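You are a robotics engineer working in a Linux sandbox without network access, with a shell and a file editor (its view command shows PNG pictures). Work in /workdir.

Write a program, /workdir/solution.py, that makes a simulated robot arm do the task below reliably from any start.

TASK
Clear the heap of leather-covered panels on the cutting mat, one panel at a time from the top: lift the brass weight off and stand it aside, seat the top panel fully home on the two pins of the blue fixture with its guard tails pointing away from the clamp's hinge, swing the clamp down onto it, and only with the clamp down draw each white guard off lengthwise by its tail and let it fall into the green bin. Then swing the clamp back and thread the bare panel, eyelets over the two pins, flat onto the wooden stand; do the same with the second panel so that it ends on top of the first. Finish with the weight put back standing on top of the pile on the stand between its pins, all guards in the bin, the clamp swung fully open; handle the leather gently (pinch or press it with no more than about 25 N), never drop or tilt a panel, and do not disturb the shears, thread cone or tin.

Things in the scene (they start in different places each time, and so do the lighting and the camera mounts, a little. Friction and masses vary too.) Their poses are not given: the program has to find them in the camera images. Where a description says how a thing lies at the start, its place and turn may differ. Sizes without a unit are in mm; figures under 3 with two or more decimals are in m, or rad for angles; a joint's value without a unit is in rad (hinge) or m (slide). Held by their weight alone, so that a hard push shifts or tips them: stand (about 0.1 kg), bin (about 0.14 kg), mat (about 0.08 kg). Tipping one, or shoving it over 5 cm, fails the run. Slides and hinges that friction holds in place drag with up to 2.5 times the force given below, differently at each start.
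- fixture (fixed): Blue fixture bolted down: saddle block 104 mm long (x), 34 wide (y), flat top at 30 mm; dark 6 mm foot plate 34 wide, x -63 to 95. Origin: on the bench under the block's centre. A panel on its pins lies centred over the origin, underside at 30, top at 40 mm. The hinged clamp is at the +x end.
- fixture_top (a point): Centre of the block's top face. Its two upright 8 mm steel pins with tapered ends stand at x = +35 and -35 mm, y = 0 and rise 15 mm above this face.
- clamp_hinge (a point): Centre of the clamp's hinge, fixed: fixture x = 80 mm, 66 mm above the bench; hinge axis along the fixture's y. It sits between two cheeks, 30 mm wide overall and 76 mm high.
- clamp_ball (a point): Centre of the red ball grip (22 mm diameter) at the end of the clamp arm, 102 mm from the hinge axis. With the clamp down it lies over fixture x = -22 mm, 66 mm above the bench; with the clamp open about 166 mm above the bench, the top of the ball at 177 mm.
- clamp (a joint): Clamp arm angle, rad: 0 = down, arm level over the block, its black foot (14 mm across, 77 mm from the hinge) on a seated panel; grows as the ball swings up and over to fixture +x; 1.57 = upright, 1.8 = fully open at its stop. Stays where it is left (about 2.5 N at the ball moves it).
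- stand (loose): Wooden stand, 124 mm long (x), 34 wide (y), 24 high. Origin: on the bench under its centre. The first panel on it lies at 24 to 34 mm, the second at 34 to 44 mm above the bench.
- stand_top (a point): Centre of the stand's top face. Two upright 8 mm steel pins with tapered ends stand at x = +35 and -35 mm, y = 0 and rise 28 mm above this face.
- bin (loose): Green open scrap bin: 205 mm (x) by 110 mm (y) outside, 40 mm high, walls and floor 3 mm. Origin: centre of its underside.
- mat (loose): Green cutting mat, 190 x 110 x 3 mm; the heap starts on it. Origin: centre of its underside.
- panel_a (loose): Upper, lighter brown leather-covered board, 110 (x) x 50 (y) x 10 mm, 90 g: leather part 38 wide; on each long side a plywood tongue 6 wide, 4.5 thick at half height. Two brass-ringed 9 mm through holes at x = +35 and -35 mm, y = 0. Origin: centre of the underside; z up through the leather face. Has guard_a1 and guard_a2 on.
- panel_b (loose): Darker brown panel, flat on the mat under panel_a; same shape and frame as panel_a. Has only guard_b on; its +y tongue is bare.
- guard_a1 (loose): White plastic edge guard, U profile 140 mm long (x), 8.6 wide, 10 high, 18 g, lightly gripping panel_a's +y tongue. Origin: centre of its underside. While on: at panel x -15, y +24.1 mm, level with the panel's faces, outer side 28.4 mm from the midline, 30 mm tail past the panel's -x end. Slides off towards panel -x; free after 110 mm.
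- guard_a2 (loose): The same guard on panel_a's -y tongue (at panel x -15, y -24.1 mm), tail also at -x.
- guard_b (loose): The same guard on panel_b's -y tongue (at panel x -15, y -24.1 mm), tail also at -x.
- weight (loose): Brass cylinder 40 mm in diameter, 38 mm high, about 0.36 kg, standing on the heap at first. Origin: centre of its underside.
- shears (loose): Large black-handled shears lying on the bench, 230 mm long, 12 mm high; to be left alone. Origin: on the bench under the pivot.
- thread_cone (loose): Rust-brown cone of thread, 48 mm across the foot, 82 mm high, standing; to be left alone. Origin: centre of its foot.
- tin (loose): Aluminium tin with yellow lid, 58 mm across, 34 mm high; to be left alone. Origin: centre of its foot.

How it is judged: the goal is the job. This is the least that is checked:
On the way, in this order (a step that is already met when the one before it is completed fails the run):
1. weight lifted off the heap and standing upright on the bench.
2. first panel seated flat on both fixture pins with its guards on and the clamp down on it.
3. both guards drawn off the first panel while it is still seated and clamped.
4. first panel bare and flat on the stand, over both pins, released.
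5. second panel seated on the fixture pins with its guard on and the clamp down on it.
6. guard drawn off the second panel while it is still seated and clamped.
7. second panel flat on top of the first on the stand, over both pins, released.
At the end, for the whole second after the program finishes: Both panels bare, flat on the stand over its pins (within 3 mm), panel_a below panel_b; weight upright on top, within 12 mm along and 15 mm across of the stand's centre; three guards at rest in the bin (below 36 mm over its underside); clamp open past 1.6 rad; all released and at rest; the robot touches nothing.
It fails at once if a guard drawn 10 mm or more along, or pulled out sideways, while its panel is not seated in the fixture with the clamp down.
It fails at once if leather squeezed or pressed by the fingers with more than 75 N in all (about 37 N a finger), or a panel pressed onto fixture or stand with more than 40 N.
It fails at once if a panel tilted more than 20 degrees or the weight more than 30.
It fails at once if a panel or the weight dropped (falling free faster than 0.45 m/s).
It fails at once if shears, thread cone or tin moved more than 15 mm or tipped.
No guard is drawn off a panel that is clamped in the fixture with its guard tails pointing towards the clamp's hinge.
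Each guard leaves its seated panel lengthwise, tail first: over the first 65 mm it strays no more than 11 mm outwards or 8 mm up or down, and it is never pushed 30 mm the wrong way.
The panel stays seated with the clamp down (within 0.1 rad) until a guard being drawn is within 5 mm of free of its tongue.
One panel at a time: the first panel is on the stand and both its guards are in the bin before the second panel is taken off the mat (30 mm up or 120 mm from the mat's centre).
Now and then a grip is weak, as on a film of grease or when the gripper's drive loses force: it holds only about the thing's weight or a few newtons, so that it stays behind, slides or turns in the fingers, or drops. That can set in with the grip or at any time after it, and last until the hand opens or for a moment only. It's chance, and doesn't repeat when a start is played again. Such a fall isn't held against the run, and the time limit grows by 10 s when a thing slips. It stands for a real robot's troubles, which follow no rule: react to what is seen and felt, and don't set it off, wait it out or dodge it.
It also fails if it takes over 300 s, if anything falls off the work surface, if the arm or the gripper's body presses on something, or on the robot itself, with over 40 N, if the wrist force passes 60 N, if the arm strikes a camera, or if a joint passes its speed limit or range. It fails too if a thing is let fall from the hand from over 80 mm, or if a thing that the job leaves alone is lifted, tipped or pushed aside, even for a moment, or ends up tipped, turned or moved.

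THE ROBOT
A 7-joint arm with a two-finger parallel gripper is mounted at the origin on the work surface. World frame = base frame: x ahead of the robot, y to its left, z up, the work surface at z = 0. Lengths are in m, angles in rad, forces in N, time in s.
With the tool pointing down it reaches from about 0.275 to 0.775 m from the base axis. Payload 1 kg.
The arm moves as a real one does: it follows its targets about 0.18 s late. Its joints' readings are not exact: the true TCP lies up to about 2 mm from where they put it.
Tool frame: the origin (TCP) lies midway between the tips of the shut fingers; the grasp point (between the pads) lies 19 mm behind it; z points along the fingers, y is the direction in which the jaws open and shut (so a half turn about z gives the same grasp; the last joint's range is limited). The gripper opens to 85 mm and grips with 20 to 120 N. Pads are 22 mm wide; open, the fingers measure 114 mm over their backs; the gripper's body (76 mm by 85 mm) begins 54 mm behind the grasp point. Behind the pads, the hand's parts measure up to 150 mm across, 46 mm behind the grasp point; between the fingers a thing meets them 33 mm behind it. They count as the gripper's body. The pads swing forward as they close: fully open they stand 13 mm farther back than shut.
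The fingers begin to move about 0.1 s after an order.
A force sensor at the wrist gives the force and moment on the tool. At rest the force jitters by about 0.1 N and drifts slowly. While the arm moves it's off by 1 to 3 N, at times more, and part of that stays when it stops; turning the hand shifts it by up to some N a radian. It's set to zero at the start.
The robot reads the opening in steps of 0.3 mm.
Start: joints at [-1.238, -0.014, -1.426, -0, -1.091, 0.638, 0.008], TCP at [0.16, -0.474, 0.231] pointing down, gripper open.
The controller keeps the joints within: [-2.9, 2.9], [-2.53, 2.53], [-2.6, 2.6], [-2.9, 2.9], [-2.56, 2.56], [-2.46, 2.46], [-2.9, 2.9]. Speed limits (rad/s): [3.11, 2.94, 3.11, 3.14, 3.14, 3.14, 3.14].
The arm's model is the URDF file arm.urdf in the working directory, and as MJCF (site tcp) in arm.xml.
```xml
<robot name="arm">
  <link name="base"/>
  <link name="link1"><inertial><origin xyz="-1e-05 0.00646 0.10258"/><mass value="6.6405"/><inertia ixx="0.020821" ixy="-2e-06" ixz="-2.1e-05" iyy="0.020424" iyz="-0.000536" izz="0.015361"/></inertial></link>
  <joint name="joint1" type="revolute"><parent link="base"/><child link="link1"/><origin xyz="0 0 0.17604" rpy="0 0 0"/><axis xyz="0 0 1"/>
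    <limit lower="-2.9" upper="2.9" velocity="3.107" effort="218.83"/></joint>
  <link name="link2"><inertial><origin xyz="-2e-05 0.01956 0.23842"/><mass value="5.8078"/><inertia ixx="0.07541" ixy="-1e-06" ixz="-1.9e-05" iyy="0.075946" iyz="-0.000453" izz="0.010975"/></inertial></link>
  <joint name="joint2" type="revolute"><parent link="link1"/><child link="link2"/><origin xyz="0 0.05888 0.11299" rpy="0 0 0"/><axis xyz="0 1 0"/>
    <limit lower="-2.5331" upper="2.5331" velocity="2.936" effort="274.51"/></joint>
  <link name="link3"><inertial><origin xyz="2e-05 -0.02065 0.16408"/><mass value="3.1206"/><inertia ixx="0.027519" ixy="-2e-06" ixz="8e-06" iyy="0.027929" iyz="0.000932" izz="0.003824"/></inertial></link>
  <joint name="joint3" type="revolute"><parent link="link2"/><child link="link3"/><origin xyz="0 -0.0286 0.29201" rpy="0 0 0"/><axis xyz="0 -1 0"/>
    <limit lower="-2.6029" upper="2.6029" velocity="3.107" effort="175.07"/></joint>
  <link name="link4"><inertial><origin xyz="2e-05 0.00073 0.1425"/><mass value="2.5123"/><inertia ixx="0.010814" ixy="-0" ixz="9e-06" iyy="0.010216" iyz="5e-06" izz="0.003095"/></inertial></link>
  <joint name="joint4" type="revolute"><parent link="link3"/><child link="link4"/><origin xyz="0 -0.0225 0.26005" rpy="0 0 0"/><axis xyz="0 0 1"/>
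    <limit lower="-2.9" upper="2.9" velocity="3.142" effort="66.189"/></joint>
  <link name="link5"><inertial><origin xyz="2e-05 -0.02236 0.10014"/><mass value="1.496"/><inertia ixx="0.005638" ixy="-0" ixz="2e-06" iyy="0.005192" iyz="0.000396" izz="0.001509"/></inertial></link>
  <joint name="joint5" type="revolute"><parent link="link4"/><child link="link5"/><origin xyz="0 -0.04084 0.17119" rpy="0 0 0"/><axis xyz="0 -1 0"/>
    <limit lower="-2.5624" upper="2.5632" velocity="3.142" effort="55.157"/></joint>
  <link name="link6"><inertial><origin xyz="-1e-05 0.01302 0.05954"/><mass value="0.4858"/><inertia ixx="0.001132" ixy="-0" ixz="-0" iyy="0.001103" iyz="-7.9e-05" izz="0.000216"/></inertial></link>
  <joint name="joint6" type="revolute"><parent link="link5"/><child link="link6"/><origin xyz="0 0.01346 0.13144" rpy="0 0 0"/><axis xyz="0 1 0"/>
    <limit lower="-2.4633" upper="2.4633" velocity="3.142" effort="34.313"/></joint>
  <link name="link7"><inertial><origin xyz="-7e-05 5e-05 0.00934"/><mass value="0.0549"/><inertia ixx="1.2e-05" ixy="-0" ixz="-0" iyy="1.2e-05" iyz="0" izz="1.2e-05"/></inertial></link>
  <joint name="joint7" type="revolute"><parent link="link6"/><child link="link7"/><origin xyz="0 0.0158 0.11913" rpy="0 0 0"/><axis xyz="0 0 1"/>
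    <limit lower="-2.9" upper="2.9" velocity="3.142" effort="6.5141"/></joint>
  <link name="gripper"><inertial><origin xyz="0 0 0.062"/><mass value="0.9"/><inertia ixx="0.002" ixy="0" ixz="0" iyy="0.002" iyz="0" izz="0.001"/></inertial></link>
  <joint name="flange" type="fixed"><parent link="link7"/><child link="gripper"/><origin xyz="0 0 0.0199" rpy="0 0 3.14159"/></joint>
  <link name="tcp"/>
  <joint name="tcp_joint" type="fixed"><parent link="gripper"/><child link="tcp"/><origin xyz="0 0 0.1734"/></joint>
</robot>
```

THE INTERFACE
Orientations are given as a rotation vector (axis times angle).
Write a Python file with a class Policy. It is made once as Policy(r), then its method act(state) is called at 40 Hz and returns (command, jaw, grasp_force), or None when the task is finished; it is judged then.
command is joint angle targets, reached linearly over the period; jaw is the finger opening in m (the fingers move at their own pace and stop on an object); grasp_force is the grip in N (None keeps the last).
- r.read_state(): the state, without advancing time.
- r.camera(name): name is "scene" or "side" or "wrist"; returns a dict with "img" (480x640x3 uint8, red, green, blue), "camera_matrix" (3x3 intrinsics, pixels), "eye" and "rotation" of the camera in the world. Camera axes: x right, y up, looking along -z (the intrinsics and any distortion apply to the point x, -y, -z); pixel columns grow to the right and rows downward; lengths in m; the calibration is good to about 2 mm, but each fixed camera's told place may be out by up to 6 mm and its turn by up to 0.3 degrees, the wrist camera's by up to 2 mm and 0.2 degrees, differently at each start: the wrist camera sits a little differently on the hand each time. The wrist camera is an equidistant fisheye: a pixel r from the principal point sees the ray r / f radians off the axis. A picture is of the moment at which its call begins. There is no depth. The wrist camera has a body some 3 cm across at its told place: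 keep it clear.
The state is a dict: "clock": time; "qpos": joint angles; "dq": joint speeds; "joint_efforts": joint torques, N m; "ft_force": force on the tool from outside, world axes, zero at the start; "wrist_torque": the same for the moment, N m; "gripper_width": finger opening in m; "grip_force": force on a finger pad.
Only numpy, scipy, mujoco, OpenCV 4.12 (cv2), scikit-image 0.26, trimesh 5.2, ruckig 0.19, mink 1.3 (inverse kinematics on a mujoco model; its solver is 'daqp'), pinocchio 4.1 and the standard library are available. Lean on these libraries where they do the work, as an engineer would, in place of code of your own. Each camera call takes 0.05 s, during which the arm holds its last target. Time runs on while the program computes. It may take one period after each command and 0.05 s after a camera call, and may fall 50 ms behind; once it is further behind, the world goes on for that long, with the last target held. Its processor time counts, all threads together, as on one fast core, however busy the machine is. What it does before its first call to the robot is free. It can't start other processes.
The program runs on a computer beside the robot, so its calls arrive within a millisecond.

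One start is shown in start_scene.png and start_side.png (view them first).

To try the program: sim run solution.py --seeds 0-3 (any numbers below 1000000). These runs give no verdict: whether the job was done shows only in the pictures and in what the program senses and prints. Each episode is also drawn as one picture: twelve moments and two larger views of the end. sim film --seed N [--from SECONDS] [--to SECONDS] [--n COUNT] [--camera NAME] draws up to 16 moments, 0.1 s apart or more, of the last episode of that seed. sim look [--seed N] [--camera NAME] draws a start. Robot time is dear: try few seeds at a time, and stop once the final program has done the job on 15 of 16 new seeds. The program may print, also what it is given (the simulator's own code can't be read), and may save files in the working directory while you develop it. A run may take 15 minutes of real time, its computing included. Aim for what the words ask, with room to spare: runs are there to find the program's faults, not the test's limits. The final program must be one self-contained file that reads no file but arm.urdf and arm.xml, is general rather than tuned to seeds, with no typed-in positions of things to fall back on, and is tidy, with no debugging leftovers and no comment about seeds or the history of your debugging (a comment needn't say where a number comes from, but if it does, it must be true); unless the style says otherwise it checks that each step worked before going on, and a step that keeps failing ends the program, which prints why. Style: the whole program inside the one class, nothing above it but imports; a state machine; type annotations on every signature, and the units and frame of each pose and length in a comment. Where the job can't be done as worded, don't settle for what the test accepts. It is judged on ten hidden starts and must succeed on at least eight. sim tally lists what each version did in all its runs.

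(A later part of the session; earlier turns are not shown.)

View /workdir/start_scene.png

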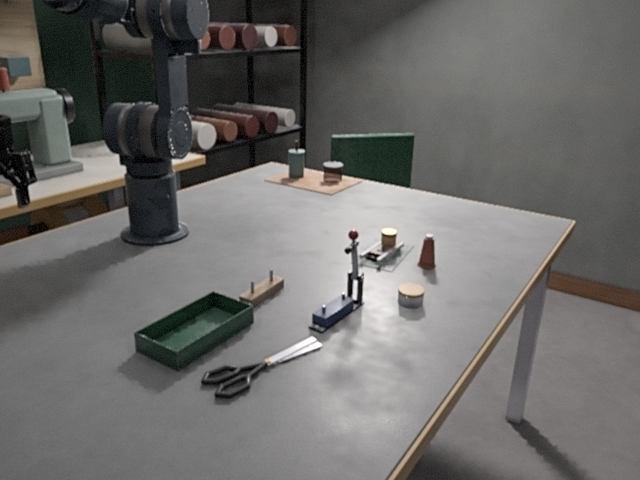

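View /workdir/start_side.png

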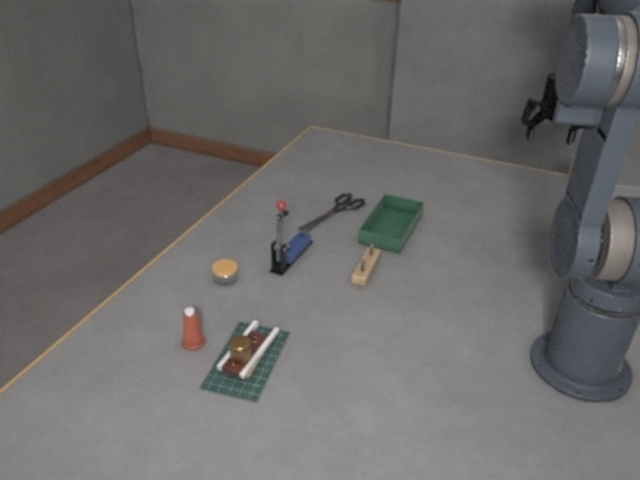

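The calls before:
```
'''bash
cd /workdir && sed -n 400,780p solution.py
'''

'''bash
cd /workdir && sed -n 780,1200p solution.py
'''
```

```text
        It goes onto one of the poses supports that it is right above, or else onto a free part of
        the bench. Returns its pose where it was left or lost.
        """
        self.carry_on = True
        here = self._pose(*self.target) @ held
        try:
            yield from self._wait(0.1)
            if self.held_width is not None:
                beneath = [self._nearer_end(p, self.target[3]) for p in supports if self._distance(p, here) < 0.004]
                spot = beneath[0] if beneath else self._free_spot([here], load)
                home = spot @ np.linalg.inv(held)
                if not beneath:
                    yield from self._go(self._pose(z=0.025) @ home, load, self.CARRY)
                elif self.target[2] > home[2, 3] + 0.02:
                    yield from self._move([self._pose(z=0.02) @ home], self.CAREFUL)
                yield from self._touch_down(home[2, 3] - 0.001, 4.5, home[2, 3] + 0.004)
        except self.Setback as setback:
            print(f"{self.sensed['clock']:.1f} s, while putting it down: {setback}.")
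        return self._hand() @ held

    def _thread(self, home: np.ndarray, pin_height: float) -> Steps:
        """Lowers the hand to the pose home over pins pin_height, m, high. False if it was stopped short."""
        yield from self._move([self._pose(z=pin_height + 0.003) @ home], 0.05)
        yield from self._wait(0.15)
        yield from self._touch_down(home[2, 3] - 0.004, 4.5, home[2, 3] + 0.002, soft=np.eye(3)[:2])
        if self._hand()[2, 3] - home[2, 3] < 0.0025:
            return True
        print(f"{self.sensed['clock']:.1f} s: the panel caught on a pin.")
        # Well clear, as friction in the joints takes up the first few mm of a retreat
        yield from self._move([self._pose(z=pin_height + 0.015) @ home], 0.05, soft=np.eye(3)[:2])
        return False

    def _pull_guard(self, side: int, tail_x: float) -> Steps:
        """Draws the guard on that side, whose tail ends at tail_x, m, panel frame, and takes it to the bin."""
        held = self._pose(self.TAIL_GRIP, 0, 0.004)  # pose of the guard, hand frame
        on = self.panel @ self._pose(self.TAIL_X + self.GUARD_LENGTH / 2, side * self.GUARD_Y) @ np.linalg.inv(held)

        def drawn(stroke: float, outwards: float = 0.0) -> np.ndarray:
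            """Pose of the hand with the guard drawn by stroke, m, and moved outwards, m."""
            return on @ self._pose(-stroke, side * outwards)

        begun, free = self.TAIL_X - tail_x, 2 * self.PANEL_HALF_LENGTH  # m of stroke
        # If there is room, far enough to free the guard even if it slides by a pad's width in the fingers
        strokes = np.arange(begun, free + 0.027, 0.002)
        gaps = np.minimum.accumulate([self._gap_to_bin(drawn(s), 0.013, 0.013) for s in strokes])  # m
        room = strokes[max(np.sum(gaps > 0.003) - 1, 0)]  # m of stroke
        stroke = max(room, self.LEAST_STROKE)

        yield from self._grasp(drawn(begun), self.GUARD_WIDTH, self.FIRM)
        self.guard = drawn(free) @ held
        try:
            yield from self._move([drawn(stroke)], self.CAREFUL, soft=on[:3, 1:3].T, limit=30.0)
            self.bin = self._pose(*(room - stroke) * on[:3, 0]) @ self.bin  # the fingers nudge it if they must
            if stroke < free + 0.01:
                print(f"The bin is in the way: after {stroke * 1e3:.0f} mm the guard is eased off sideways.")
                yield from self._move([drawn(stroke, 0.0095)], 0.02, soft=on[:3, 2:3].T, limit=30.0)
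        except self.Setback:
            if self._distance(self._hand(), on) > free + 0.01:
                self.guard = yield from self._rescue(self.GUARD, held)
            raise
        yield from self._bin_guard(held)

    def _bin_guard(self, held: np.ndarray) -> Steps:
        """Lets the guard, at the pose held in the hand frame, fall into a lane of its own in the bin."""
        lane = (0.018, -0.018, 0.0)[self.guards_binned]  # m, bin frame y
        drop = self._nearer_end(self.bin @ self._pose(0, lane, 0.022), self.target[3]) @ np.linalg.inv(held)
        try:
            yield from self._go(self._pose(z=0.04) @ drop, self.GUARD, self.CARRY + 0.004)
            self.carry_on = True
            yield from self._move([drop], 0.15, limit=6.0, expected=True)
        except self.Setback:
            self.guard = yield from self._rescue(self.GUARD, held)
            raise
        self.guard = drop @ held
        yield from self._release()

    def _fetch_guard(self) -> Steps:
        """Picks a fallen guard up where there is most room beside it and takes it to the bin."""
        yield from self._see_guard()
        options = [self._pose(x) for x in np.linspace(-0.055, 0.055, 11)]  # poses of the fingertips, guard frame
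        tips = max(options, key=lambda p: min(self._room(self.guard @ p), 0.035) - abs(p[0, 3]) / 20)
        tips[2, 3] = max(0.0015 - (self.guard @ tips)[2, 3], 0.0)  # clear of the bench
        yield from self._grasp(self.guard @ tips, self.GUARD_WIDTH + 0.0007, self.FIRM)
        yield from self._bin_guard(np.linalg.inv(tips))

    def _grasp(self, pose: np.ndarray, width: float, force: float, spare: float = 0.013) -> Steps:
        """Grips a thing width, m, wide with force, N, so that the fingertips end up at pose.

        The jaws come down spare, m, wider than the thing; narrower and slower next to the bin's wall.
        """
        pose = pose @ self._pose(z=-self._tip_retreat(width))
        tight = pose[2, 3] < self.BIN_TOP and self._gap_to_bin(pose, 0.011, (width + spare) / 2 + self.PAD_THICKNESS) < 0.005
        spare = 0.007 if tight else spare
        self.jaw, self.grip = width + spare, force
        yield from self._go(pose @ self._pose(z=0.045))
        yield from self._await_jaws()
        yield from self._move([pose], 0.02 if self.wary or tight else self.CAREFUL, limit=6.0)
        yield from self._wait(0.15)
        self.jaw = 0.0
        closing = 0.38 + spare / 0.14  # s
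        yield from self._follow(np.tile(self.target, (round(closing / self.PERIOD), 1)), pose[:3, 1:3].T, 30.0)
        found = self.sensed["gripper_width"]
        if abs(found - width) > 0.003:
            raise self.Setback(f"the jaws closed to {found * 1e3:.0f} mm, not {width * 1e3:.0f}")
        if self.sensed["grip_force"] < self.WEAK * force:
            raise self.Setback("the grip is weak")
        self.held_width, self.carry_on = found, False

    def _release(self, spare: float = 0.013) -> Steps:
        """Opens the jaws by spare, m, and draws the hand up."""
        self.held_width = None
        self.jaw = min(self.sensed["gripper_width"] + spare, self.OPEN)
        yield from self._await_jaws()
        yield from self._rise(self.target[2] + 0.045, 0.25)

    def _back_off(self) -> Steps:
        """After a setback: opens the jaws and draws the hand clear."""
        self.jaw = min(max(self.sensed["gripper_width"], self.held_width or self.jaw) + 0.013, self.OPEN)
        self.held_width = None
        yield from self._await_jaws()
        lifted = self._pose(z=0.045) @ self._pose(*self.target)
        yield from self._move([lifted], self.CAREFUL, expected=True)

    def _tip_retreat(self, width: float) -> float:
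        """How far, m, the fingertips stand back from shut at the opening width, m: they swing on links."""
        link, inset = 0.057, 0.0055  # m
        return float(np.sqrt(link ** 2 - inset ** 2) - np.sqrt(link ** 2 - (width / 2 - inset) ** 2))

    # ------------------------------------------------------------------ looking

    def _look(self, settle: float = 0.35) -> Steps:
        """Returns a View from the wrist camera after settle, s, at rest."""
        yield from self._wait(settle)
        yield from self._await_jaws()
        hand = self._hand()
        shot = self.robot.camera("wrist")
        image = shot["img"].astype(np.float32)
        sample = image[:self.FINGER_ROW:6, ::6].reshape(-1, 3)
        image *= self.BENCH_GREY / np.median(sample[np.ptp(sample, axis=1) < 0.15 * sample.max(axis=1)], axis=0)
        camera = np.eye(4)
        camera[:3, :3] = Rotation.from_rotvec(shot["rotation"]).as_matrix() * (1, -1, -1)
        camera[:3, 3] = shot["eye"] + hand[:3, :3] @ self.camera_shift
        return self.View(image, np.array(shot["camera_matrix"]), camera, hand)

    def _search(self, finder: Callable[[View, np.ndarray], np.ndarray | None], hint: np.ndarray,
                ahead: float, name: str) -> Steps:
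        """Returns the pose of a thing, seen from close above; looks at the pose hint, then around it.

        The hand stands ahead, m, along its x from the thing.
        """
        def vantage(thing: np.ndarray, rise: float) -> np.ndarray:
            x, y, z, yaw = self._coords(thing)[:4]
            spot = self._pose(x, y, max(z + 0.06, self.HOVER) + rise, yaw) @ self._pose(ahead)
            spot[:2, 3] *= np.clip(np.hypot(*spot[:2, 3]), *self.REACH) / np.hypot(*spot[:2, 3])
            if self.held_width is None and not self._is_clear(self._coords(spot)[None], None):
                spot[2, 3] = max(spot[2, 3], self.OVER_CLAMP)
            return spot

        self.jaw = self.OPEN
        # (x, y, rise), m, hint frame
        for x, y, rise in ((0, 0, 0), (0.03, 0, 0.1), (0.15, 0, 0.1), (0, 0.12, 0.1), (-0.1, 0, 0.1), (0, -0.12, 0.1)):
            thing = hint @ self._pose(x, y)
            for _ in range(3):
                yield from self._go(vantage(thing, rise))
                expected, thing = thing, finder((yield from self._look()), thing)
                if thing is None:
                    break
                turn = Rotation.from_matrix(expected[:3, :3].T @ thing[:3, :3]).as_rotvec()[2]  # rad
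                if rise == 0 and self._distance(thing, expected) < 0.024 and abs(turn) < 0.4:
                    return thing
                rise = 0
        raise self.Setback(f"{name} is nowhere to be seen")

    def _see_weight(self) -> Steps:
        self.weight = yield from self._search(self._find_weight, self.weight, self.CAMERA_BACK, "the weight")

    def _see_panel(self) -> Steps:
        self.panel = yield from self._search(self._find_panel, self.panel, -0.003, "the panel")

    def _see_pile(self) -> Steps:
        """Measures anew where on the stand, which is loose, the next panel is to lie."""
        self.jaw = self.OPEN
        yield from self._go(self.stand @ self._pose(0.02, 0, 0.095))
        view = yield from self._look()
        if self.panels_done == 0:
            self.stand = self._fit_stand(view, height_sigma=1e-4)
            self.pile = self.stand @ self._pose(z=self.STAND_TOP)
            return
        expected = self.pile @ self._pose(z=-self.PANEL_THICKNESS)
        lower = [p for p in self._panels(view, expected, ()) if self._distance(p, expected) < 0.05]
        if not lower:
            raise self.Setback("the first panel is not on the stand")
        self.pile = self._pose(*self._coords(lower[0])[:4]) @ self._pose(z=self.PANEL_THICKNESS)

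    def _see_clamp(self) -> Steps:
        """Measures the clamp's angle from above the ball; the first time, the fixture too."""
        self.jaw = max(self.jaw, 0.052)
        if self.clamp_angle is None:
            self.jaw = self.OPEN
            yield from self._go(self.fixture @ self._pose(0.05, 0, self.OVER_CLAMP))
            view = yield from self._look()
            if not self.fixture_measured:
                self.fixture = self._fit_fixture(view, pins=False)
            self.clamp_angle = self._find_clamp_angle(view)
        yield from self._go(self.fixture @ self._pose(*self._ball(self.clamp_angle) + (0, 0, 0.034)))
        view = yield from self._look(settle=0.2)
        self.clamp_angle = None  # stays unknown if the ball is not found
        self.clamp_angle = self._find_clamp_angle(view)

    def _see_bin(self) -> Steps:
        """Measures the bin from right above it; returns the View."""
        self.jaw = self.OPEN
        for _ in range(3):
            yield from self._go(self._nearer_end(self.bin, self.target[3]) @ self._pose(0.025, 0, 0.14))
            view = yield from self._look(settle=0.2)
            before, self.bin = self.bin, self._fit_bin(view)
            if self._distance(before, self.bin) < 0.015:
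                break
        return view

    def _see_new_guard_in_bin(self) -> Steps:
        """Returns whether more white shows in the bin than when the last guard was counted, none on its rim."""
        def white(points: np.ndarray) -> np.ndarray:
            colours = self._sample(view, points)
            return (self._tints(colours)[self.GREEN] < 0.04) & (colours.min(axis=2) > 0.8 * self.BENCH_GREY)

        view = yield from self._see_bin()
        cell, inside = 0.001, np.subtract(self.BIN_HALF, 0.004)  # m
        area = white(self._grid(self.bin @ self._pose(z=0.012), inside - 0.001, cell)).sum() * cell ** 2  # m^2
        brim = white(self._grid(self.bin @ self._pose(z=self.BIN_TOP - 0.004), inside, cell))
        on_rim = (brim.sum() - brim[1:-1, 1:-1].sum()) * cell > self.GUARD_WIDTH / 2
        if on_rim or area - self.white_in_bin < 0.3 * self.GUARD_LENGTH * self.GUARD_WIDTH:
            return False
        self.white_in_bin = area
        return True

    def _see_guard(self) -> Steps:
        """Finds a fallen guard; two views give the height of its ends, as it may lean on something."""
        x, y, _, yaw = self._coords(self.guard)[:4]
        flat = yield from self._search(self._find_loose_guard, self._pose(x, y, 0.0, yaw), self.CAMERA_BACK - 0.02, "the guard")
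        sights = []  # per view: the camera's place and two points in line with the guard's ends, m, world frame
        for shift in (-0.03, 0.06):  # m, hand frame y
            yield from self._go(self._pose(*self.target) @ self._pose(y=shift, z=max(0.13 - self.target[2], 0)))
            view = yield from self._look()
            ends = self._loose_guard_ends(view, flat)
            if ends is None:
                raise self.Setback("the guard is hidden from one side")
            sights.append((view.camera[:3, 3], ends))
        (eye_a, ends_a), (eye_b, ends_b) = sights
        shares = [np.linalg.lstsq(np.column_stack([a - eye_a, eye_b - b]), eye_b - eye_a)[0][0] for a, b in zip(ends_a, ends_b)]
        tops = eye_a + np.array(shares)[:, None] * (ends_a - eye_a)  # m, world frame
        if np.all(tops[:, 2] < 0.016):
            self.guard = flat
            return
        span = tops[1] - tops[0]
        pose = self._pose(*tops.mean(axis=0), np.arctan2(span[1], span[0]), -np.arcsin(span[2] / np.linalg.norm(span)))
        self.guard = pose @ self._pose(z=-self.PANEL_THICKNESS)

    # ------------------------------------------------------------------ finding things in pictures

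    def _read_map(self, views: Sequence[View]) -> None:
        """Joins the views into a map of the bench; places the things and the weight's spot on it."""
        far = self.REACH[1] + 0.08  # m
        points = self._grid(self._pose(far / 2, 0, 0.025), (far / 2, far), self.MAP_CELL)
        radius = np.hypot(points[..., 0], points[..., 1])
        mosaic = np.full(points.shape, self.BENCH_GREY, np.float32)
        busy, offset = np.ones(radius.shape, bool), np.full(radius.shape, np.inf)
        for view in views:
            u, v = np.moveaxis(self._project(view, points), -1, 0)
            away = np.linalg.norm(points[..., :2] - view.camera[:2, 3], axis=-1)  # m from under the camera
            use = (u > 4) & (u < 635) & (v > 4) & (v < self.FINGER_ROW) & (away < offset) & (radius < far)
            mosaic[use], offset[use] = self._sample(view, points)[use], away[use]
            smooth = cv2.GaussianBlur(view.image, (0, 0), 1.0)
            contrast = cv2.morphologyEx(smooth, cv2.MORPH_GRADIENT, np.ones((5, 5), np.uint8))
            busy[use] = self._sample(view._replace(image=contrast), points).max(axis=2)[use] > 22
        tints = self._tints(mosaic)
        busy |= np.abs(tints[:self.DARK]).max(axis=0) > 0.06
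        self.map_points = points

        def without(mask: np.ndarray, thing: np.ndarray, half: Sequence[float]) -> np.ndarray:
            local = self._apply(np.linalg.inv(thing), points)[..., :2]
            return mask & ~np.all(np.abs(local) < np.add(half, 0.008), axis=-1)

        green = tints[self.GREEN] > 0.04
        self.bin = self._match(green, self.BIN_HALF, "bin")
        self.heap = self._match(without(green, self.bin, self.BIN_HALF), self.MAT_HALF, "mat")
        wood = (tints[self.WARM] > 0.08) & (tints[self.RED] < 0.15)
        self.stand = self._match(without(wood, self.heap, self.MAT_HALF), self.STAND_HALF, "stand")
        self.cone = self._match(without(tints[self.RED] > 0.15, self.heap, self.MAT_HALF), (0.03, 0.022), "cone")
        block = self._match(tints[self.BLUE] > 0.12, self.FIXTURE_HALF, "fixture")
        # The hinge is at the end where the foot plate is dark farther out
        ends = [block, block @ self._pose(yaw=np.pi)]
        self.fixture = min(ends, key=lambda end: mosaic[~without(np.ones_like(busy), end @ self._pose(0.082), (0.004, 0.006))].mean())
        heading = self._coords(self.fixture)[3]
        self.stand, self.bin, self.heap = (self._nearer_end(p, heading) for p in (self.stand, self.bin, self.heap))
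        self.weight = self.heap @ self._pose(z=self.MAT_TOP + 2 * self.PANEL_THICKNESS)

        busy = without(busy, self.bin, np.subtract(self.BIN_HALF, 0.014))
        self.clearance = ndimage.distance_transform_edt(~busy) * self.MAP_CELL
        self.weight_spot = self._free_spot([self.heap, self.heap, self.stand], self.WEIGHT)

    def _free_spot(self, near: Sequence[np.ndarray], load: Load) -> np.ndarray:
        """Pose on the bench, close to the poses near and turned like the fixture, with room for the load."""
        def distance(pose: np.ndarray) -> np.ndarray:
            return np.linalg.norm(self.map_points[..., :2] - pose[:2, 3], axis=-1)

        room = self.clearance  # m
        if load is not self.WEIGHT:
            room = np.minimum(room, distance(self.weight) - self.WEIGHT_RADIUS)
        room = np.min([ndimage.shift(room, along * self.fixture[:2, 0] / self.MAP_CELL, order=0)
                       for along in np.linspace(-load.half_length, load.half_length, 5)], axis=0)
        radius = distance(np.eye(4))  # m from the base axis
        free = (room > load.room) & (radius > self.REACH[0] + 0.04) & (radius < self.REACH[1] - 0.06)
        free &= distance(self.fixture @ self._pose(*self.HINGE)) > 0.17
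        if load is self.WEIGHT:  # it stays there, so not where the guards are drawn
            free &= distance(self.fixture @ self._pose(-0.15)) > 0.14
        if not free.any():
            raise self.Setback("there is no free spot on the bench")
        way = sum(distance(pose) ** 2 for pose in near)
        return self._pose(*self.map_points[free][np.argmin(way[free]), :2], 0.0, self._coords(self.fixture)[3])

    def _match(self, mask: np.ndarray, half: Sequence[float], name: str) -> np.ndarray:
        """Pose on the bench of the rectangle of half sizes half, m, that best covers the map mask."""
        reach = np.hypot(*half) + 0.02  # m
        patch = self._grid(np.eye(4), (reach, reach), self.MAP_CELL)
        best, pose = 0.3, None
        for yaw in np.arange(0, np.pi, 0.07):
            outside = np.max(np.abs(self._apply(self._pose(yaw=-yaw), patch)[..., :2]) - half, axis=-1)
            body, rim = outside < 0, (outside > 0.004) & (outside < 0.016)
            score = cv2.filter2D(mask.astype(np.float32), -1, body / body.sum() - 0.3 * rim / rim.sum())
            if score.max() > best:
                best, pose = score.max(), self._pose(*self.map_points.reshape(-1, 3)[score.argmax()][:2], 0.0, yaw)
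        if pose is None:
            raise self.Setback(f"the {name} is nowhere to be seen")
        return pose

    def _room(self, pose: np.ndarray) -> float:
        """Distance, m, from pose to the nearest thing that the survey saw on the bench."""
        return float(self.clearance.flat[np.linalg.norm(self.map_points[..., :2] - pose[:2, 3], axis=-1).argmin()])

    def _fit_stand(self, view: View, height_sigma: float) -> np.ndarray:
        """Pose of the bare stand; its height may differ from the bench's by about height_sigma, m."""
        edges = self._block_edges(view, self.stand, self.STAND_HALF, (0.0, self.STAND_TOP), self.WARM)
        pose, _ = self._fit(view, edges, self.stand, (0.02, 0.02, 1e-4, 0.3, 0, 0), (22, 12, 6))
        edges = self._block_edges(view, pose, self.STAND_HALF, (0.0, self.STAND_TOP), self.WARM)
        pose, share = self._fit(view, edges, pose, (0.02, 0.02, height_sigma, 0.3, 0, 0), (4, 4))
        if share < 0.78:  # more than three sides
            raise self.Setback("the stand's outline does not fit the picture")
        return pose

    def _fit_fixture(self, view: View, pins: bool) -> np.ndarray:
        """Pose of the fixture from its block's outline, or from its long sides and its pin tips."""
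        sigma = (0.02, 0.02, 0, 0.3, 0, 0)
        edges = self._block_edges(view, self.fixture, self.FIXTURE_HALF, (0.006, self.FIXTURE_TOP), self.BLUE)
        if pins:
            tips = np.vstack([self._circle((x, 0, self.FIXTURE_PIN_TOP), self.PIN_TIP_RADIUS, self.BRIGHT)
                              for x in (-self.PIN_X, self.PIN_X)])
            edges = np.vstack([edges[edges[:, 7] != 0], tips])
            fits = [self._fit(view, edges, self.fixture @ self._pose(x), sigma, (4, 3, 3)) for x in (0, -0.003, 0.003)]
            pose, share = max(fits, key=lambda fit: fit[1])
        else:
            pose, share = self._fit(view, edges, self.fixture, sigma, (14, 7, 4))
        if share < (0.8 if pins else 0.5):
            raise self.Setback("the fixture's outline does not fit the picture")
        return pose

    def _fit_bin(self, view: View) -> np.ndarray:
        """Pose of the bin, which may have been nudged; rough if its outline is not all in view."""
        def fitted(guess: np.ndarray) -> np.ndarray | None:
            edges = self._block_edges(view, guess, self.BIN_HALF, (0.0, self.BIN_TOP), self.GREEN)
            pose, share = self._fit(view, edges, guess, (0.02, 0.02, 0, 0.3, 0, 0), (20, 10, 6))
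            return pose if share > 0.55 else None

        pose = fitted(self.bin)
        if pose is None:
            near = np.linalg.norm(self.map_points - self.bin[:3, 3], axis=-1) < 0.17
            green = near & (self._tints(self._sample(view, self.map_points))[self.GREEN] > 0.04)
            rough = self._nearer_end(self._match(green, self.BIN_HALF, "bin"), self._coords(self.bin)[3])
            pose = fitted(rough)
        return rough if pose is None else pose
```

```text

    def _find_clamp_angle(self, view: View) -> float:
        """The clamp angle, rad, at which the ball's outline would best enclose red."""
        angles = np.arange(-0.05, self.CLAMP_STOP + 0.05, 0.005)
        centres = self._apply(self.fixture, np.array([self._ball(a) for a in angles]))
        sight = centres - view.camera[:3, 3]
        across = np.cross(sight, self.fixture[:3, 1])
        up = np.cross(sight, across)
        across, up = (a / np.linalg.norm(a, axis=1, keepdims=True) for a in (across, up))
        around = np.linspace(0, 2 * np.pi, 32, endpoint=False)[:, None, None]
        rim = self.BALL_RADIUS * (np.cos(around) * across + np.sin(around) * up)
        red = {k: self._tints(self._sample(view, centres + k * rim))[self.RED].mean(axis=0) for k in (0.5, 0.88, 1.12)}
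        score = (red[0.5] + 2 * red[0.88]) / 3 - red[1.12]
        if score.max() < 0.08:
            raise self.Setback("the clamp's ball is nowhere to be seen")
        return float(np.clip(angles[score.argmax()], 0, self.CLAMP_STOP))

    def _find_weight(self, view: View, hint: np.ndarray) -> np.ndarray | None:
        """Pose of the standing weight near the pose hint, turned as the hint is."""
        cell, yaw = 0.002, self._coords(hint)[3]
        radius = np.linalg.norm(self._grid(np.eye(4), (0.03, 0.03), cell), axis=-1)
        disc, rim = radius < self.WEIGHT_RADIUS, (radius > self.WEIGHT_RADIUS + 0.002) & (radius < 0.028)
        found = []
        # It stands on the bench, the heap or the pile
        bases = (0.0, self.MAT_TOP + 2 * self.PANEL_THICKNESS, self.STAND_TOP + 2 * self.PANEL_THICKNESS)  # m
        for base in bases:
            points = self._grid(self._pose(*hint[:2, 3], base + self.WEIGHT_HEIGHT), (0.16, 0.16), cell)
            brass = np.clip(self._tints(self._sample(view, points))[self.BRASS], 0, 0.14) / 0.14
            score = cv2.filter2D(brass, -1, disc / disc.sum() - rim / rim.sum())
            found += [(score[i, j], self._pose(*points[i, j, :2], base, yaw))
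                      for i, j in peak_local_max(score, 10, 0.4, num_peaks=2)]
        top = self._circle((0, 0, self.WEIGHT_HEIGHT), self.WEIGHT_RADIUS - 0.0005, self.BRASS)  # inside the bevel
        for _, guess in sorted(found, key=lambda f: -f[0]):
            pose, share = self._fit(view, top, guess, (0.01, 0.01, 0.02, 0, 0, 0), (6, 3, 2))
            base = min(bases, key=lambda b: abs(b - pose[2, 3]))
            if share > 0.5 and abs(base - pose[2, 3]) < 0.014:
                return self._pose(*pose[:2, 3], base, yaw)
        return None

    def _find_panel(self, view: View, hint: np.ndarray) -> np.ndarray | None:
        """Pose of the panel in work, nearest to the pose hint."""
        def is_first_on_stand(pose: np.ndarray) -> bool:
            return self.panels_done > 0 and self._distance(pose, self.pile) < 0.02 and pose[2, 3] < self.pile[2, 3] - 0.005

        found = [p for p in self._panels(view, hint, self.guards_on) if not is_first_on_stand(p)]
        return min(found, key=lambda p: self._distance(p, hint), default=None)

    def _held_panel(self, view: View, gripped: np.ndarray) -> np.ndarray:
        """Pose of the held panel, hand frame; it may have slid or turned from the pose gripped, same frame."""
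        guesses = [view.hand @ gripped @ self._pose(z=-sunk, pitch=pitch)
                   for pitch in self.PITCHES for sunk in (0.0, 0.005)]  # rad; m
        pose = self._fit_panel(view, guesses)
        if pose is None:
            raise self.Setback("the panel is not seen in the hand")
        return self._levelled(np.linalg.inv(view.hand) @ pose, [gripped[2, 3]])

    def _panels(self, view: View, hint: np.ndarray, guards: Sequence[int]) -> list[np.ndarray]:
        """Poses of the panels around the pose hint that have guards on just those sides."""
        candidates = [[self._spanning(view, a, b, pitch) for pitch in self.PITCHES] for a, b in self._eyelet_pairs(view, hint)]
        fitted, found = [], []
        for guesses in (*candidates, [hint]):
            if any(self._distance(guesses[0], other) < 0.04 for other in fitted):
                continue
            pose = self._fit_panel(view, guesses)
            if pose is None:
                continue
            fitted.append(pose)
            pose = self._nearer_end(pose, self._coords(hint)[3])
            if guards:
                pose = max(pose, pose @ self._pose(yaw=np.pi), key=lambda p: self._tail_contrast(view, p, guards))
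            if set(self._guarded_sides(view, pose)) == set(guards):
                found.append(self._levelled(pose, [hint[2, 3], 0.0]))
        return found

    def _eyelet_pairs(self, view: View, hint: np.ndarray) -> list[np.ndarray]:
        """Pairs of brass rings with leather between them, as points, m, world frame, around the pose hint."""
        cell = 0.0008  # m
        height = np.clip(hint[2, 3], 0.005, self.FIXTURE_TOP) + self.EYELET_TOP  # m, at which they are assumed to be
        points = self._grid(self._pose(*hint[:2, 3], height), (0.14, 0.14), cell)
        image = self._sample(view, points)
        tints = self._tints(image)
        brassy, leather = np.log(image[..., 1] + 20) + 3 * tints[self.BRASS], tints[self.RED] - tints[self.BRASS]
        x, y, _ = np.moveaxis(self._grid(np.eye(4), (0.012, 0.012), cell), -1, 0)
        radius, sector = np.hypot(x, y), np.floor(np.arctan2(y, x) / np.pi * 3) % 6
        contrasts = []
        for k in range(6):
            ring, around = ((sector == k) & (low < radius) & (radius < high) for low, high in ((0.004, 0.0067), (0.008, 0.011)))
            contrasts.append(cv2.filter2D(brassy, -1, ring / ring.sum() - around / around.sum()))
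        score = np.sort(contrasts, axis=0)[1:3].mean(axis=0)  # high for a ring, even if a pin hides part of it
        pairs = []
        for cells in itertools.combinations(peak_local_max(score, 10, 0.12, num_peaks=7), 2):
            pair = points[tuple(np.transpose(cells))]
            between = leather[tuple(np.linspace(*cells, 20)[4:-4].round().astype(int).T)]
            if 0.75 < np.linalg.norm(pair[1] - pair[0]) / (2 * self.PIN_X) < 1.3 and np.quantile(between, 0.3) > 0.015:
                pairs.append(pair)
        return pairs

    def _spanning(self, view: View, a: np.ndarray, b: np.ndarray, pitch: float) -> np.ndarray:
        """Pose of a panel at pitch, rad, whose eyelets are seen towards the level points a, b, m, world frame."""
        eye = view.camera[:3, 3]  # m, world frame
        rays = (np.array([a, b]) - eye) / (eye[2] - a[2])  # per m of height
        depths = eye[2] - a[2] + self.PIN_X * np.sin(pitch) * np.array([-1.0, 1.0])  # m under the camera
        for _ in range(4):
            span = depths[1] * rays[1] - depths[0] * rays[0]
            depths += depths.mean() * (2 * self.PIN_X / np.linalg.norm(span) - 1)
        return self._pose(*eye + depths @ rays / 2, np.arctan2(span[1], span[0]), pitch) @ self._pose(z=-self.EYELET_TOP)

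    def _fit_panel(self, view: View, guesses: Sequence[np.ndarray]) -> np.ndarray | None:
        """Pose of the panel from the first of the poses guesses that leads to a good fit, or the best fair one."""
        eyelets = self._eyelet_edges()
        edges = np.vstack([eyelets, eyelets, self._stitch_edges()])
        best, best_share = None, 0.55
        for guess in guesses:
            pose, share = self._fit(view, eyelets, guess, (0.004, 0.004, 0.004, 0.05, 0, 0), (6, 3))
            if share < 0.5:
                continue
            pose, share = self._fit(view, edges, pose, (0.004, 0.004, 0.004, 0.05, 0.1, 0), (2.5, 1.5, 1.5))
            if share > best_share:
                best, best_share = pose, share
            if best_share > 0.7:
                break
        return best

    def _levelled(self, pose: np.ndarray, heights: Sequence[float]) -> np.ndarray:
        """The pose laid flat at the first of the heights, m, same frame, that it is at within the fit's error."""
        x, y, z, yaw, pitch, _ = self._coords(pose)
        near = [h for h in heights if abs(z - h) < 0.0035 and abs(pitch) < 0.035]
        return self._pose(x, y, near[0], yaw) if near else pose

    def _guarded_sides(self, view: View, panel: np.ndarray) -> list[int]:
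        """Signs of the y sides of the panel at that pose that show white plastic instead of plywood."""
        def is_white(side: int) -> bool:
            strip = self._grid(panel @ self._pose(0, side * 0.0225, 0.009), (0.045, 0.001), 0.001)
            return np.median(self._tints(self._sample(view, strip))[self.WARM]) < 0.055

        return [side for side in (1, -1) if is_white(side)]

    def _tail_contrast(self, view: View, panel: np.ndarray, guards: Sequence[int]) -> float:
        """How much brighter than its flanks it is where the panel at that pose would have its tails."""
        xs = np.linspace(self.TAIL_X + 0.005, -self.PANEL_HALF_LENGTH - 0.005, 12)
        return float(np.mean([self._ridge(view, panel, side, xs) for side in guards]))

    def _ridge(self, view: View, panel: np.ndarray, side: int, xs: np.ndarray) -> np.ndarray:
        """Log brightness of a guard's track over its flanks', at xs, m, in the frame of the pose panel."""
        ys = side * self.GUARD_Y + np.array([-0.0015, 0, 0.0015, -0.011, 0.011])
        points = np.stack(np.broadcast_arrays(xs[None], ys[:, None], self.PANEL_THICKNESS), axis=-1)
        light = np.log(self._sample(view, self._apply(panel, points)).min(axis=2) + 10)
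        return light[:3].mean(axis=0) - light[3:].max(axis=0)

    def _find_tail(self, view: View, side: int) -> float | None:
        """Where the guard on that side of the seated panel ends: x, m, panel frame. None if it is off."""
        step = 0.001  # m
        xs = np.arange(-self.PANEL_HALF_LENGTH - self.GUARD_LENGTH - 0.01, -self.PANEL_HALF_LENGTH - 0.002, step)
        white = self._ridge(view, self.panel, side, xs) > 0.12
        # The start of the stretch, ending at the panel, that is most consistently white
        votes = np.cumsum(np.where(white, 1, -2)[::-1])[::-1]
        return float(xs[votes.argmax()]) if votes.max() * step > 0.015 else None

    def _find_loose_guard(self, view: View, hint: np.ndarray) -> np.ndarray | None:
        """Pose of the stray guard nearest to the pose hint, if it lies flat on the bench."""
        ends = self._loose_guard_ends(view, hint)
        return None if ends is None else self._pose(*ends.mean(axis=0)[:2], 0.0, np.arctan2(*(ends[1] - ends[0])[1::-1]))

    def _loose_guard_ends(self, view: View, hint: np.ndarray) -> np.ndarray | None:
        """Ends, m, world frame, along the pose hint's x, of the nearest guard that is on no panel and not in the bin.

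        They are placed at the height of a guard on the bench.
        """
        cell, eye, top = 0.001, view.camera[:3, 3], 0.009  # m; m, world frame; m
        points = self._grid(self._pose(*hint[:2, 3], top), (0.2, 0.2), cell)
        colours = self._sample(view, points)
        light = np.log(colours.min(axis=2) + 10)
        ridge = cv2.morphologyEx(light, cv2.MORPH_TOPHAT, cv2.getStructuringElement(cv2.MORPH_ELLIPSE, (19, 19)))
        mask = (ridge > 0.2) & (colours.min(axis=2) > 1.05 * self.BENCH_GREY) & (self._tints(colours)[self.WARM] < 0.06)
        mask = cv2.morphologyEx(mask.astype(np.uint8), cv2.MORPH_OPEN, np.ones((4, 4), np.uint8))

        def is_stray(ends: np.ndarray) -> bool:
            in_bin = np.all(np.abs(self._apply(np.linalg.inv(self.bin), ends)[:, :2]) < self.BIN_HALF)
            on_heap = self.panels_done == 0 and np.linalg.norm(ends.mean(axis=0)[:2] - self.heap[:2, 3]) < 0.07
            raised = eye + (ends.mean(axis=0) - eye) * (eye[2] - self.FIXTURE_TOP - self.PANEL_THICKNESS) / (eye[2] - top)
            x, y, _ = self._apply(np.linalg.inv(self.panel), raised)
            on_panel = any(abs(x) < 0.04 and abs(y - side * self.GUARD_Y) < 0.005 for side in self.guards_on[1:])
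            return not (in_bin or on_heap or on_panel)

        found = []
        for contour in cv2.findContours(mask, cv2.RETR_EXTERNAL, cv2.CHAIN_APPROX_NONE)[0]:
            centre, size, degrees = cv2.minAreaRect(points[contour[:, 0, 1], contour[:, 0, 0], :2].astype(np.float32))
            pose = self._pose(*centre, top, np.radians(degrees + 90 * (size[1] > size[0])))
            ends = self._apply(self._nearer_end(pose, self._coords(hint)[3]), np.outer((-0.5, 0.5), (max(size), 0, 0)))
            if 0.85 < max(size) / self.GUARD_LENGTH < 1.3 and min(size) < 0.018 and is_stray(ends):
                found.append((self._distance(pose, hint), ends))
        return min(found, key=lambda f: f[0])[1] if found else None

    # ------------------------------------------------------------------ fitting outlines
    # Edges are rows of: a point, m, the edge's direction there and the direction out of the surface,
    # all in the thing's frame, and the index of the tint that is stronger inside than outside.

    def _fit(self, view: View, edges: np.ndarray, guess: np.ndarray, sigma: Sequence[float],
             reaches: Sequence[float]) -> tuple[np.ndarray, float]:
        """Fits edges to the picture; returns the thing's pose and the share of edge points that agree.

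        sigma: how far each coord may be from the pose guess, m and rad, its frame; 0 locks it.
        reaches: how far edges are looked for in each round, px.
        """
        free = np.flatnonzero(sigma)
        spread = np.array(sigma)[free]

        def posed(change: np.ndarray) -> np.ndarray:
            coords = np.zeros(6)
            coords[free] = change
            return guess @ self._pose(*coords)

        def misfit(change: np.ndarray, points: np.ndarray, seen: np.ndarray, normal: np.ndarray) -> np.ndarray:
            gaps = np.sum((self._project(view, self._apply(posed(change), points)) - seen) * normal, axis=1)
            return np.concatenate([gaps, 0.5 * change / spread])

        change = np.zeros(len(free))
        for reach in reaches:
            seen, normal, ok = self._snap_edges(view, edges, posed(change), reach)
            result = least_squares(misfit, change, args=(edges[ok, :3], seen[ok], normal[ok]), loss="cauchy",
                                   f_scale=reach / 4, x_scale=spread, max_nfev=10)
            change = result.x
        return posed(change), float(np.sum(np.abs(result.fun[:ok.sum()]) < 0.3 + reaches[-1] / 2) / len(edges))

    def _snap_edges(self, view: View, edges: np.ndarray, pose: np.ndarray,
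                    reach: float) -> tuple[np.ndarray, np.ndarray, np.ndarray]:
        """For edges of a thing at pose: nearest edge pixels within reach, px, their normals, which were found."""
        def pixels(offset: np.ndarray | float) -> np.ndarray:
            return self._project(view, self._apply(pose, edges[:, :3] + 1e-4 * offset))

        start = pixels(0.0)
        along = pixels(edges[:, 3:6]) - start
        along /= np.linalg.norm(along, axis=1, keepdims=True)
        normal = along[:, ::-1] * (1, -1)
        normal *= np.sign(np.sum((pixels(edges[:, 6:9]) - start) * normal, axis=1, keepdims=True))
        steps = np.arange(-reach - 6, reach + 6.01, 0.25)  # px
        lines = start[:, None] + steps[:, None] * normal[:, None]
        colours = np.mean([cv2.remap(view.image, (lines + k * along[:, None]).astype(np.float32), None, cv2.INTER_LINEAR)
                           for k in (-1, 0, 1)], axis=0)
        tint = self._tints(colours)[edges[:, 9].astype(int), np.arange(len(edges))]
        fall = -4 * ndimage.gaussian_filter1d(tint, 3, axis=1, order=1)  # per px
        slack = 2.0 * (edges[:, 9:] < self.DARK)  # px by which a hue spreads past its edge
        fall *= (np.abs(steps) <= reach + slack) & (fall == ndimage.maximum_filter1d(fall, 3, axis=1))
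        # The tint picks the edge; the steepest change of colour next to it places it without bias
        steep = np.linalg.norm(ndimage.gaussian_filter1d(colours, 2, axis=1, order=1), axis=2)
        steep *= np.abs(steps - steps[fall.argmax(axis=1)][:, None]) <= slack
        return start + steps[steep.argmax(axis=1)][:, None] * normal, normal, fall.max(axis=1) > 0.008

    def _block_edges(self, view: View, pose: np.ndarray, half: Sequence[float], heights: Sequence[float],
                     tint: int) -> np.ndarray:
        """Outline of a block at pose with half sizes half, m, and its bottom and top at heights, m."""
        eye, bevel = np.linalg.solve(pose, view.camera)[:3, 3], 0.0008  # m, block frame
        edges = []
        for axis, sign in itertools.product((0, 1), (-1, 1)):
            out, span = sign * np.eye(3)[axis], (half[1 - axis] - 0.002) * np.eye(3)[1 - axis]
            z = heights[0] + bevel if eye @ out > half[axis] else heights[1] - bevel
            middle = out * (half[axis] - bevel / 4) + (0, 0, z)
            edges.append(self._line(middle - span, middle + span, out, tint))
        return np.vstack(edges)

    def _eyelet_edges(self) -> np.ndarray:
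        """The outer rims of a panel's two eyelets."""
        return np.vstack([self._circle((x, 0, self.EYELET_TOP), self.EYELET_RADIUS, self.BRIGHT)
                          for x in (-self.PIN_X, self.PIN_X)])

    def _stitch_edges(self) -> np.ndarray:
        """Both sides of a panel's two rows of stitches."""
        edges = []
        for row, side in itertools.product((1, -1), repeat=2):
            middle = np.array((0, row * self.STITCH_Y + side * 0.0007, self.PANEL_THICKNESS))  # m, panel frame
            edges.append(self._line(middle - (0.049, 0, 0), middle + (0.045, 0, 0), np.array((0, side, 0)), self.BRIGHT))
        return np.vstack(edges)

    @staticmethod
    def _line(start: np.ndarray, end: np.ndarray, out: np.ndarray, tint: int) -> np.ndarray:
        """Edges from start to end, m, facing out; all in the thing's frame."""
        rest = np.concatenate([(end - start) / np.linalg.norm(end - start), out, [tint]])
        return np.hstack([np.linspace(start, end, 28), np.tile(rest, (28, 1))])

    @staticmethod
    def _circle(centre: Sequence[float], radius: float, tint: int) -> np.ndarray:
        """Edges of a level disc at centre with radius, m, in the thing's frame."""
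        angle = np.linspace(0, 2 * np.pi, 32, endpoint=False)
        out = np.column_stack([np.cos(angle), np.sin(angle), 0 * angle])
        return np.column_stack([centre + radius * out, np.cross(out, (0, 0, 1)), out, np.full(32, tint)])

    @staticmethod
    def _tints(rgb: np.ndarray) -> np.ndarray:
        """Stack of the BLUE ... BRIGHT measures of colours; the first five hardly change with shade."""
        r, g, b = np.moveaxis(rgb, -1, 0)
        warm, red, bright = (r - b) / (r + b + 20), (r - g) / (r + g + 20), (r + g) / 500
        return np.stack([-warm, warm, (g - b) / (g + b + 20), red, -red, -bright, bright])

    def _sample(self, view: View, points: np.ndarray) -> np.ndarray:
        """Colours at a two-dimensional array of points, m, world frame."""
        return cv2.remap(view.image, self._project(view, points).astype(np.float32), None, cv2.INTER_LINEAR)

    @staticmethod
    def _project(view: View, points: np.ndarray) -> np.ndarray:
        """Pixels of points, m, world frame, in the equidistant fisheye."""
        local = (points - view.camera[:3, 3]) @ view.camera[:3, :3]
        off_axis = np.hypot(local[..., 0], local[..., 1]) + 1e-12
        rays = local[..., :2] * (np.arctan2(off_axis, local[..., 2]) / off_axis)[..., None]
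        return rays * np.diag(view.intrinsics)[:2] + view.intrinsics[:2, 2]

    # ------------------------------------------------------------------ moving

    def _go(self, goal: np.ndarray, load: Load | None = None, height: float = HOVER) -> Steps:
        """Moves the hand to the pose goal: up, across at no less than height, m, and down.

        It passes the clamp and the cone with its load, on the base's side or overhead.
        """
        start, end = self.target, self._within_wrist_range(self._coords(goal))
        if np.linalg.norm(end[:2] - start[:2]) < 0.02 and abs(end[3] - start[3]) < 0.4:
            yield from self._move([goal])
            return
        to_fixture = np.linalg.inv(self.fixture)
        lane = np.copysign(0.105, to_fixture[1, 3])  # m, fixture frame y
        beside = [self._apply(self.fixture, np.array((self._apply(to_fixture, p[:3])[0], lane, 0)))[:2] for p in (start, end)]
        low = max(height, min(start[2], end[2]))
        high = max(low, self.OVER_CLAMP)
        detours = ([beside[1]], [beside[0]], beside) if load else ()
        for level, stops in [(low, []), *((low, d) for d in detours), (high, [])]:
            places = np.array([start[:2], *stops, end[:2]])
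            done = np.cumsum(np.r_[0, np.linalg.norm(np.diff(places, axis=0), axis=1) + 1e-6])
            across = np.linspace(start, end, 2)[0] + np.outer(done / done[-1], end - start)
            across[:, :2], across[:, 2] = places, level
            across[0, 2], across[-1, 2] = max(level, start[2]), max(level, end[2])
            if self._is_clear(np.vstack([np.linspace(a, b, 30) for a, b in itertools.pairwise(across)]), load):
                break
        yield from self._move([self._pose(*c) for c in (*across, end)])

    def _is_clear(self, coords: np.ndarray, load: Load | None) -> bool:
        """Whether the hand, with its load, is clear of the clamp and the cone at each row of coords."""
        angles = np.linspace(0, self.CLAMP_STOP, 10) if self.clamp_angle is None else [self.clamp_angle]
        # Balls: (x, y, z, radius), m; the arm's in its own frame, level and about the hinge
        arm = np.array([(-0.102, 0, 0, 0.011), (-0.077, 0, -0.019, 0.008), (-0.077, 0, 0.008, 0.009), (-0.04, 0, 0, 0.008),
                        (0, 0.008, 0.003, 0.011), (0, -0.008, 0.003, 0.011)])
        frames = [self.fixture @ self._pose(*self.HINGE, pitch=a) for a in angles]
        centres = np.vstack([*(self._apply(f, arm[:, :3]) for f in frames), self.cone[:3, 3] + (0, 0, self.CONE_HEIGHT - 0.035)])
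        radii = np.r_[np.tile(arm[:, 3], len(frames)), 0.035]
        local = np.einsum("nij,nki->nkj", Rotation.from_euler("ZYX", coords[:, 3:]).as_matrix(), centres - coords[:, None, :3])
        boxes = (*self.HAND_BOXES, (load.low, load.high)) if load else self.HAND_BOXES
        return all(np.all(np.linalg.norm(local - np.clip(local, *box), axis=2) > radii + 0.006) for box in boxes)

    def _rise(self, height: float, speed: float = TRAVEL) -> Steps:
        """Moves the hand straight up to height, m, above the bench at speed, m/s."""
        yield from self._move([self._pose(z=max(height - self.target[2], 0)) @ self._pose(*self.target)], speed)

    def _touch_down(self, floor: float, force: float = 3.0, slow_below: float = np.inf,
                    soft: np.ndarray | None = None) -> Steps:
        """Lowers the hand until it meets force, N, creeping under the height slow_below, m.

        Returns False if it got to the height floor, m, instead.
        """
        knee = np.clip(slow_below, floor, self.target[2])  # m
        heights = np.r_[np.arange(self.target[2], knee, -self.FEEL * self.PERIOD),
                        np.arange(knee, floor, -self.CREEP * self.PERIOD)]
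        path = np.tile(self.target, (len(heights), 1))
        path[:, 2] = heights
        touched = not (yield from self._follow(path, soft, force, along=np.eye(3)[2]))
        yield from self._wait(0.15)
        return touched

    def _move(self, poses: Sequence[np.ndarray], speed: float = TRAVEL, soft: np.ndarray | None = None,
              limit: float = BUMP, expected: bool = False) -> Steps:
        """Moves the hand through poses at speed, m/s; soft and limit as for _follow.

        Being stopped on the way is a setback unless it is expected.
        """
        if not (yield from self._follow(self._path(poses, speed, soft is not None), soft, limit)) and not expected:
            raise self.Setback("the hand met something")

    def _path(self, poses: Sequence[np.ndarray], speed: float, gently: bool) -> np.ndarray:
        """Coords, one row per period, of straight moves through poses at speed, m/s, corners rounded."""
        steps, here = np.zeros((1, 6)), self.target
        for pose in poses:
            leg = self._within_wrist_range(self._coords(pose)) - here
            swing = np.arctan2(*(here + leg)[1::-1]) - np.arctan2(*here[1::-1])  # rad, about the base axis
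            turn = max(np.linalg.norm(leg[3:]), abs(leg[3] - swing), abs(swing))  # rad
            length = max(np.linalg.norm(leg[:3]), self.TURN_RADIUS * turn)  # m
            if length < 1e-5:
                continue
            leg_steps = np.outer(np.diff(self._timing(length, speed, gently), prepend=0), leg)
            overlap = min(9, len(steps) // 2, len(leg_steps) // 2)  # periods
            steps = np.vstack([steps, np.zeros((len(leg_steps) - overlap, 6))])
            steps[-len(leg_steps):] += leg_steps
            here = here + leg
        return self.target + np.cumsum(steps, axis=0)

    def _timing(self, length: float, speed: float, gently: bool) -> np.ndarray:
        """Share done, per period, of a smooth move of length, m, at speed, m/s.

        Started gently, the arm strays less from its path while its joints break free.
        """
        move, trajectory = ruckig.InputParameter(1), ruckig.Trajectory(1)
        move.current_position, move.target_position = [0.0], [max(length, 1e-6)]
        move.max_velocity, move.max_acceleration, move.max_jerk = [speed], [0.18 if gently else 1.2], [9.0]
        ruckig.Ruckig(1).calculate(move, trajectory)
        times = np.arange(1, np.ceil(trajectory.duration / self.PERIOD) + 1) * self.PERIOD
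        return np.array([trajectory.at_time(t)[0][0] for t in times]) / move.target_position[0]

    def _follow(self, path: np.ndarray, soft: np.ndarray | None, limit: float, along: np.ndarray | None = None) -> Steps:
        """Leads the hand along path, coords per period. Returns False if a force over limit, N, stopped it.

        soft: unit directions, world frame, in which the hand gives way; one set, or one per period.
        along: the one direction, world frame, in which the limit applies; BUMP holds for the others.
        """
        rest = np.mean(self.forces, axis=0)  # N, world frame
        lead = np.diff(path, axis=0, append=path[-1:]) * self.LEAD / self.PERIOD
        given = np.zeros(6)
        for i, coords in enumerate(path):
            load = (self.forces[-1] + self.forces[max(len(self.forces) - 2, 0)]) / 2 - rest
            size = np.linalg.norm(load)
            too_much = size > limit if along is None else load @ along > limit or size > self.BUMP
            if too_much and np.linalg.norm(load + rest) > np.linalg.norm(rest) - 4.0:  # else a push has only let go
                self.target[:3] = self._hand()[:3, 3]
                yield self._joints(self.target)
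                return False
            if soft is not None:
                axes = soft[i] if soft.ndim == 3 else soft
```

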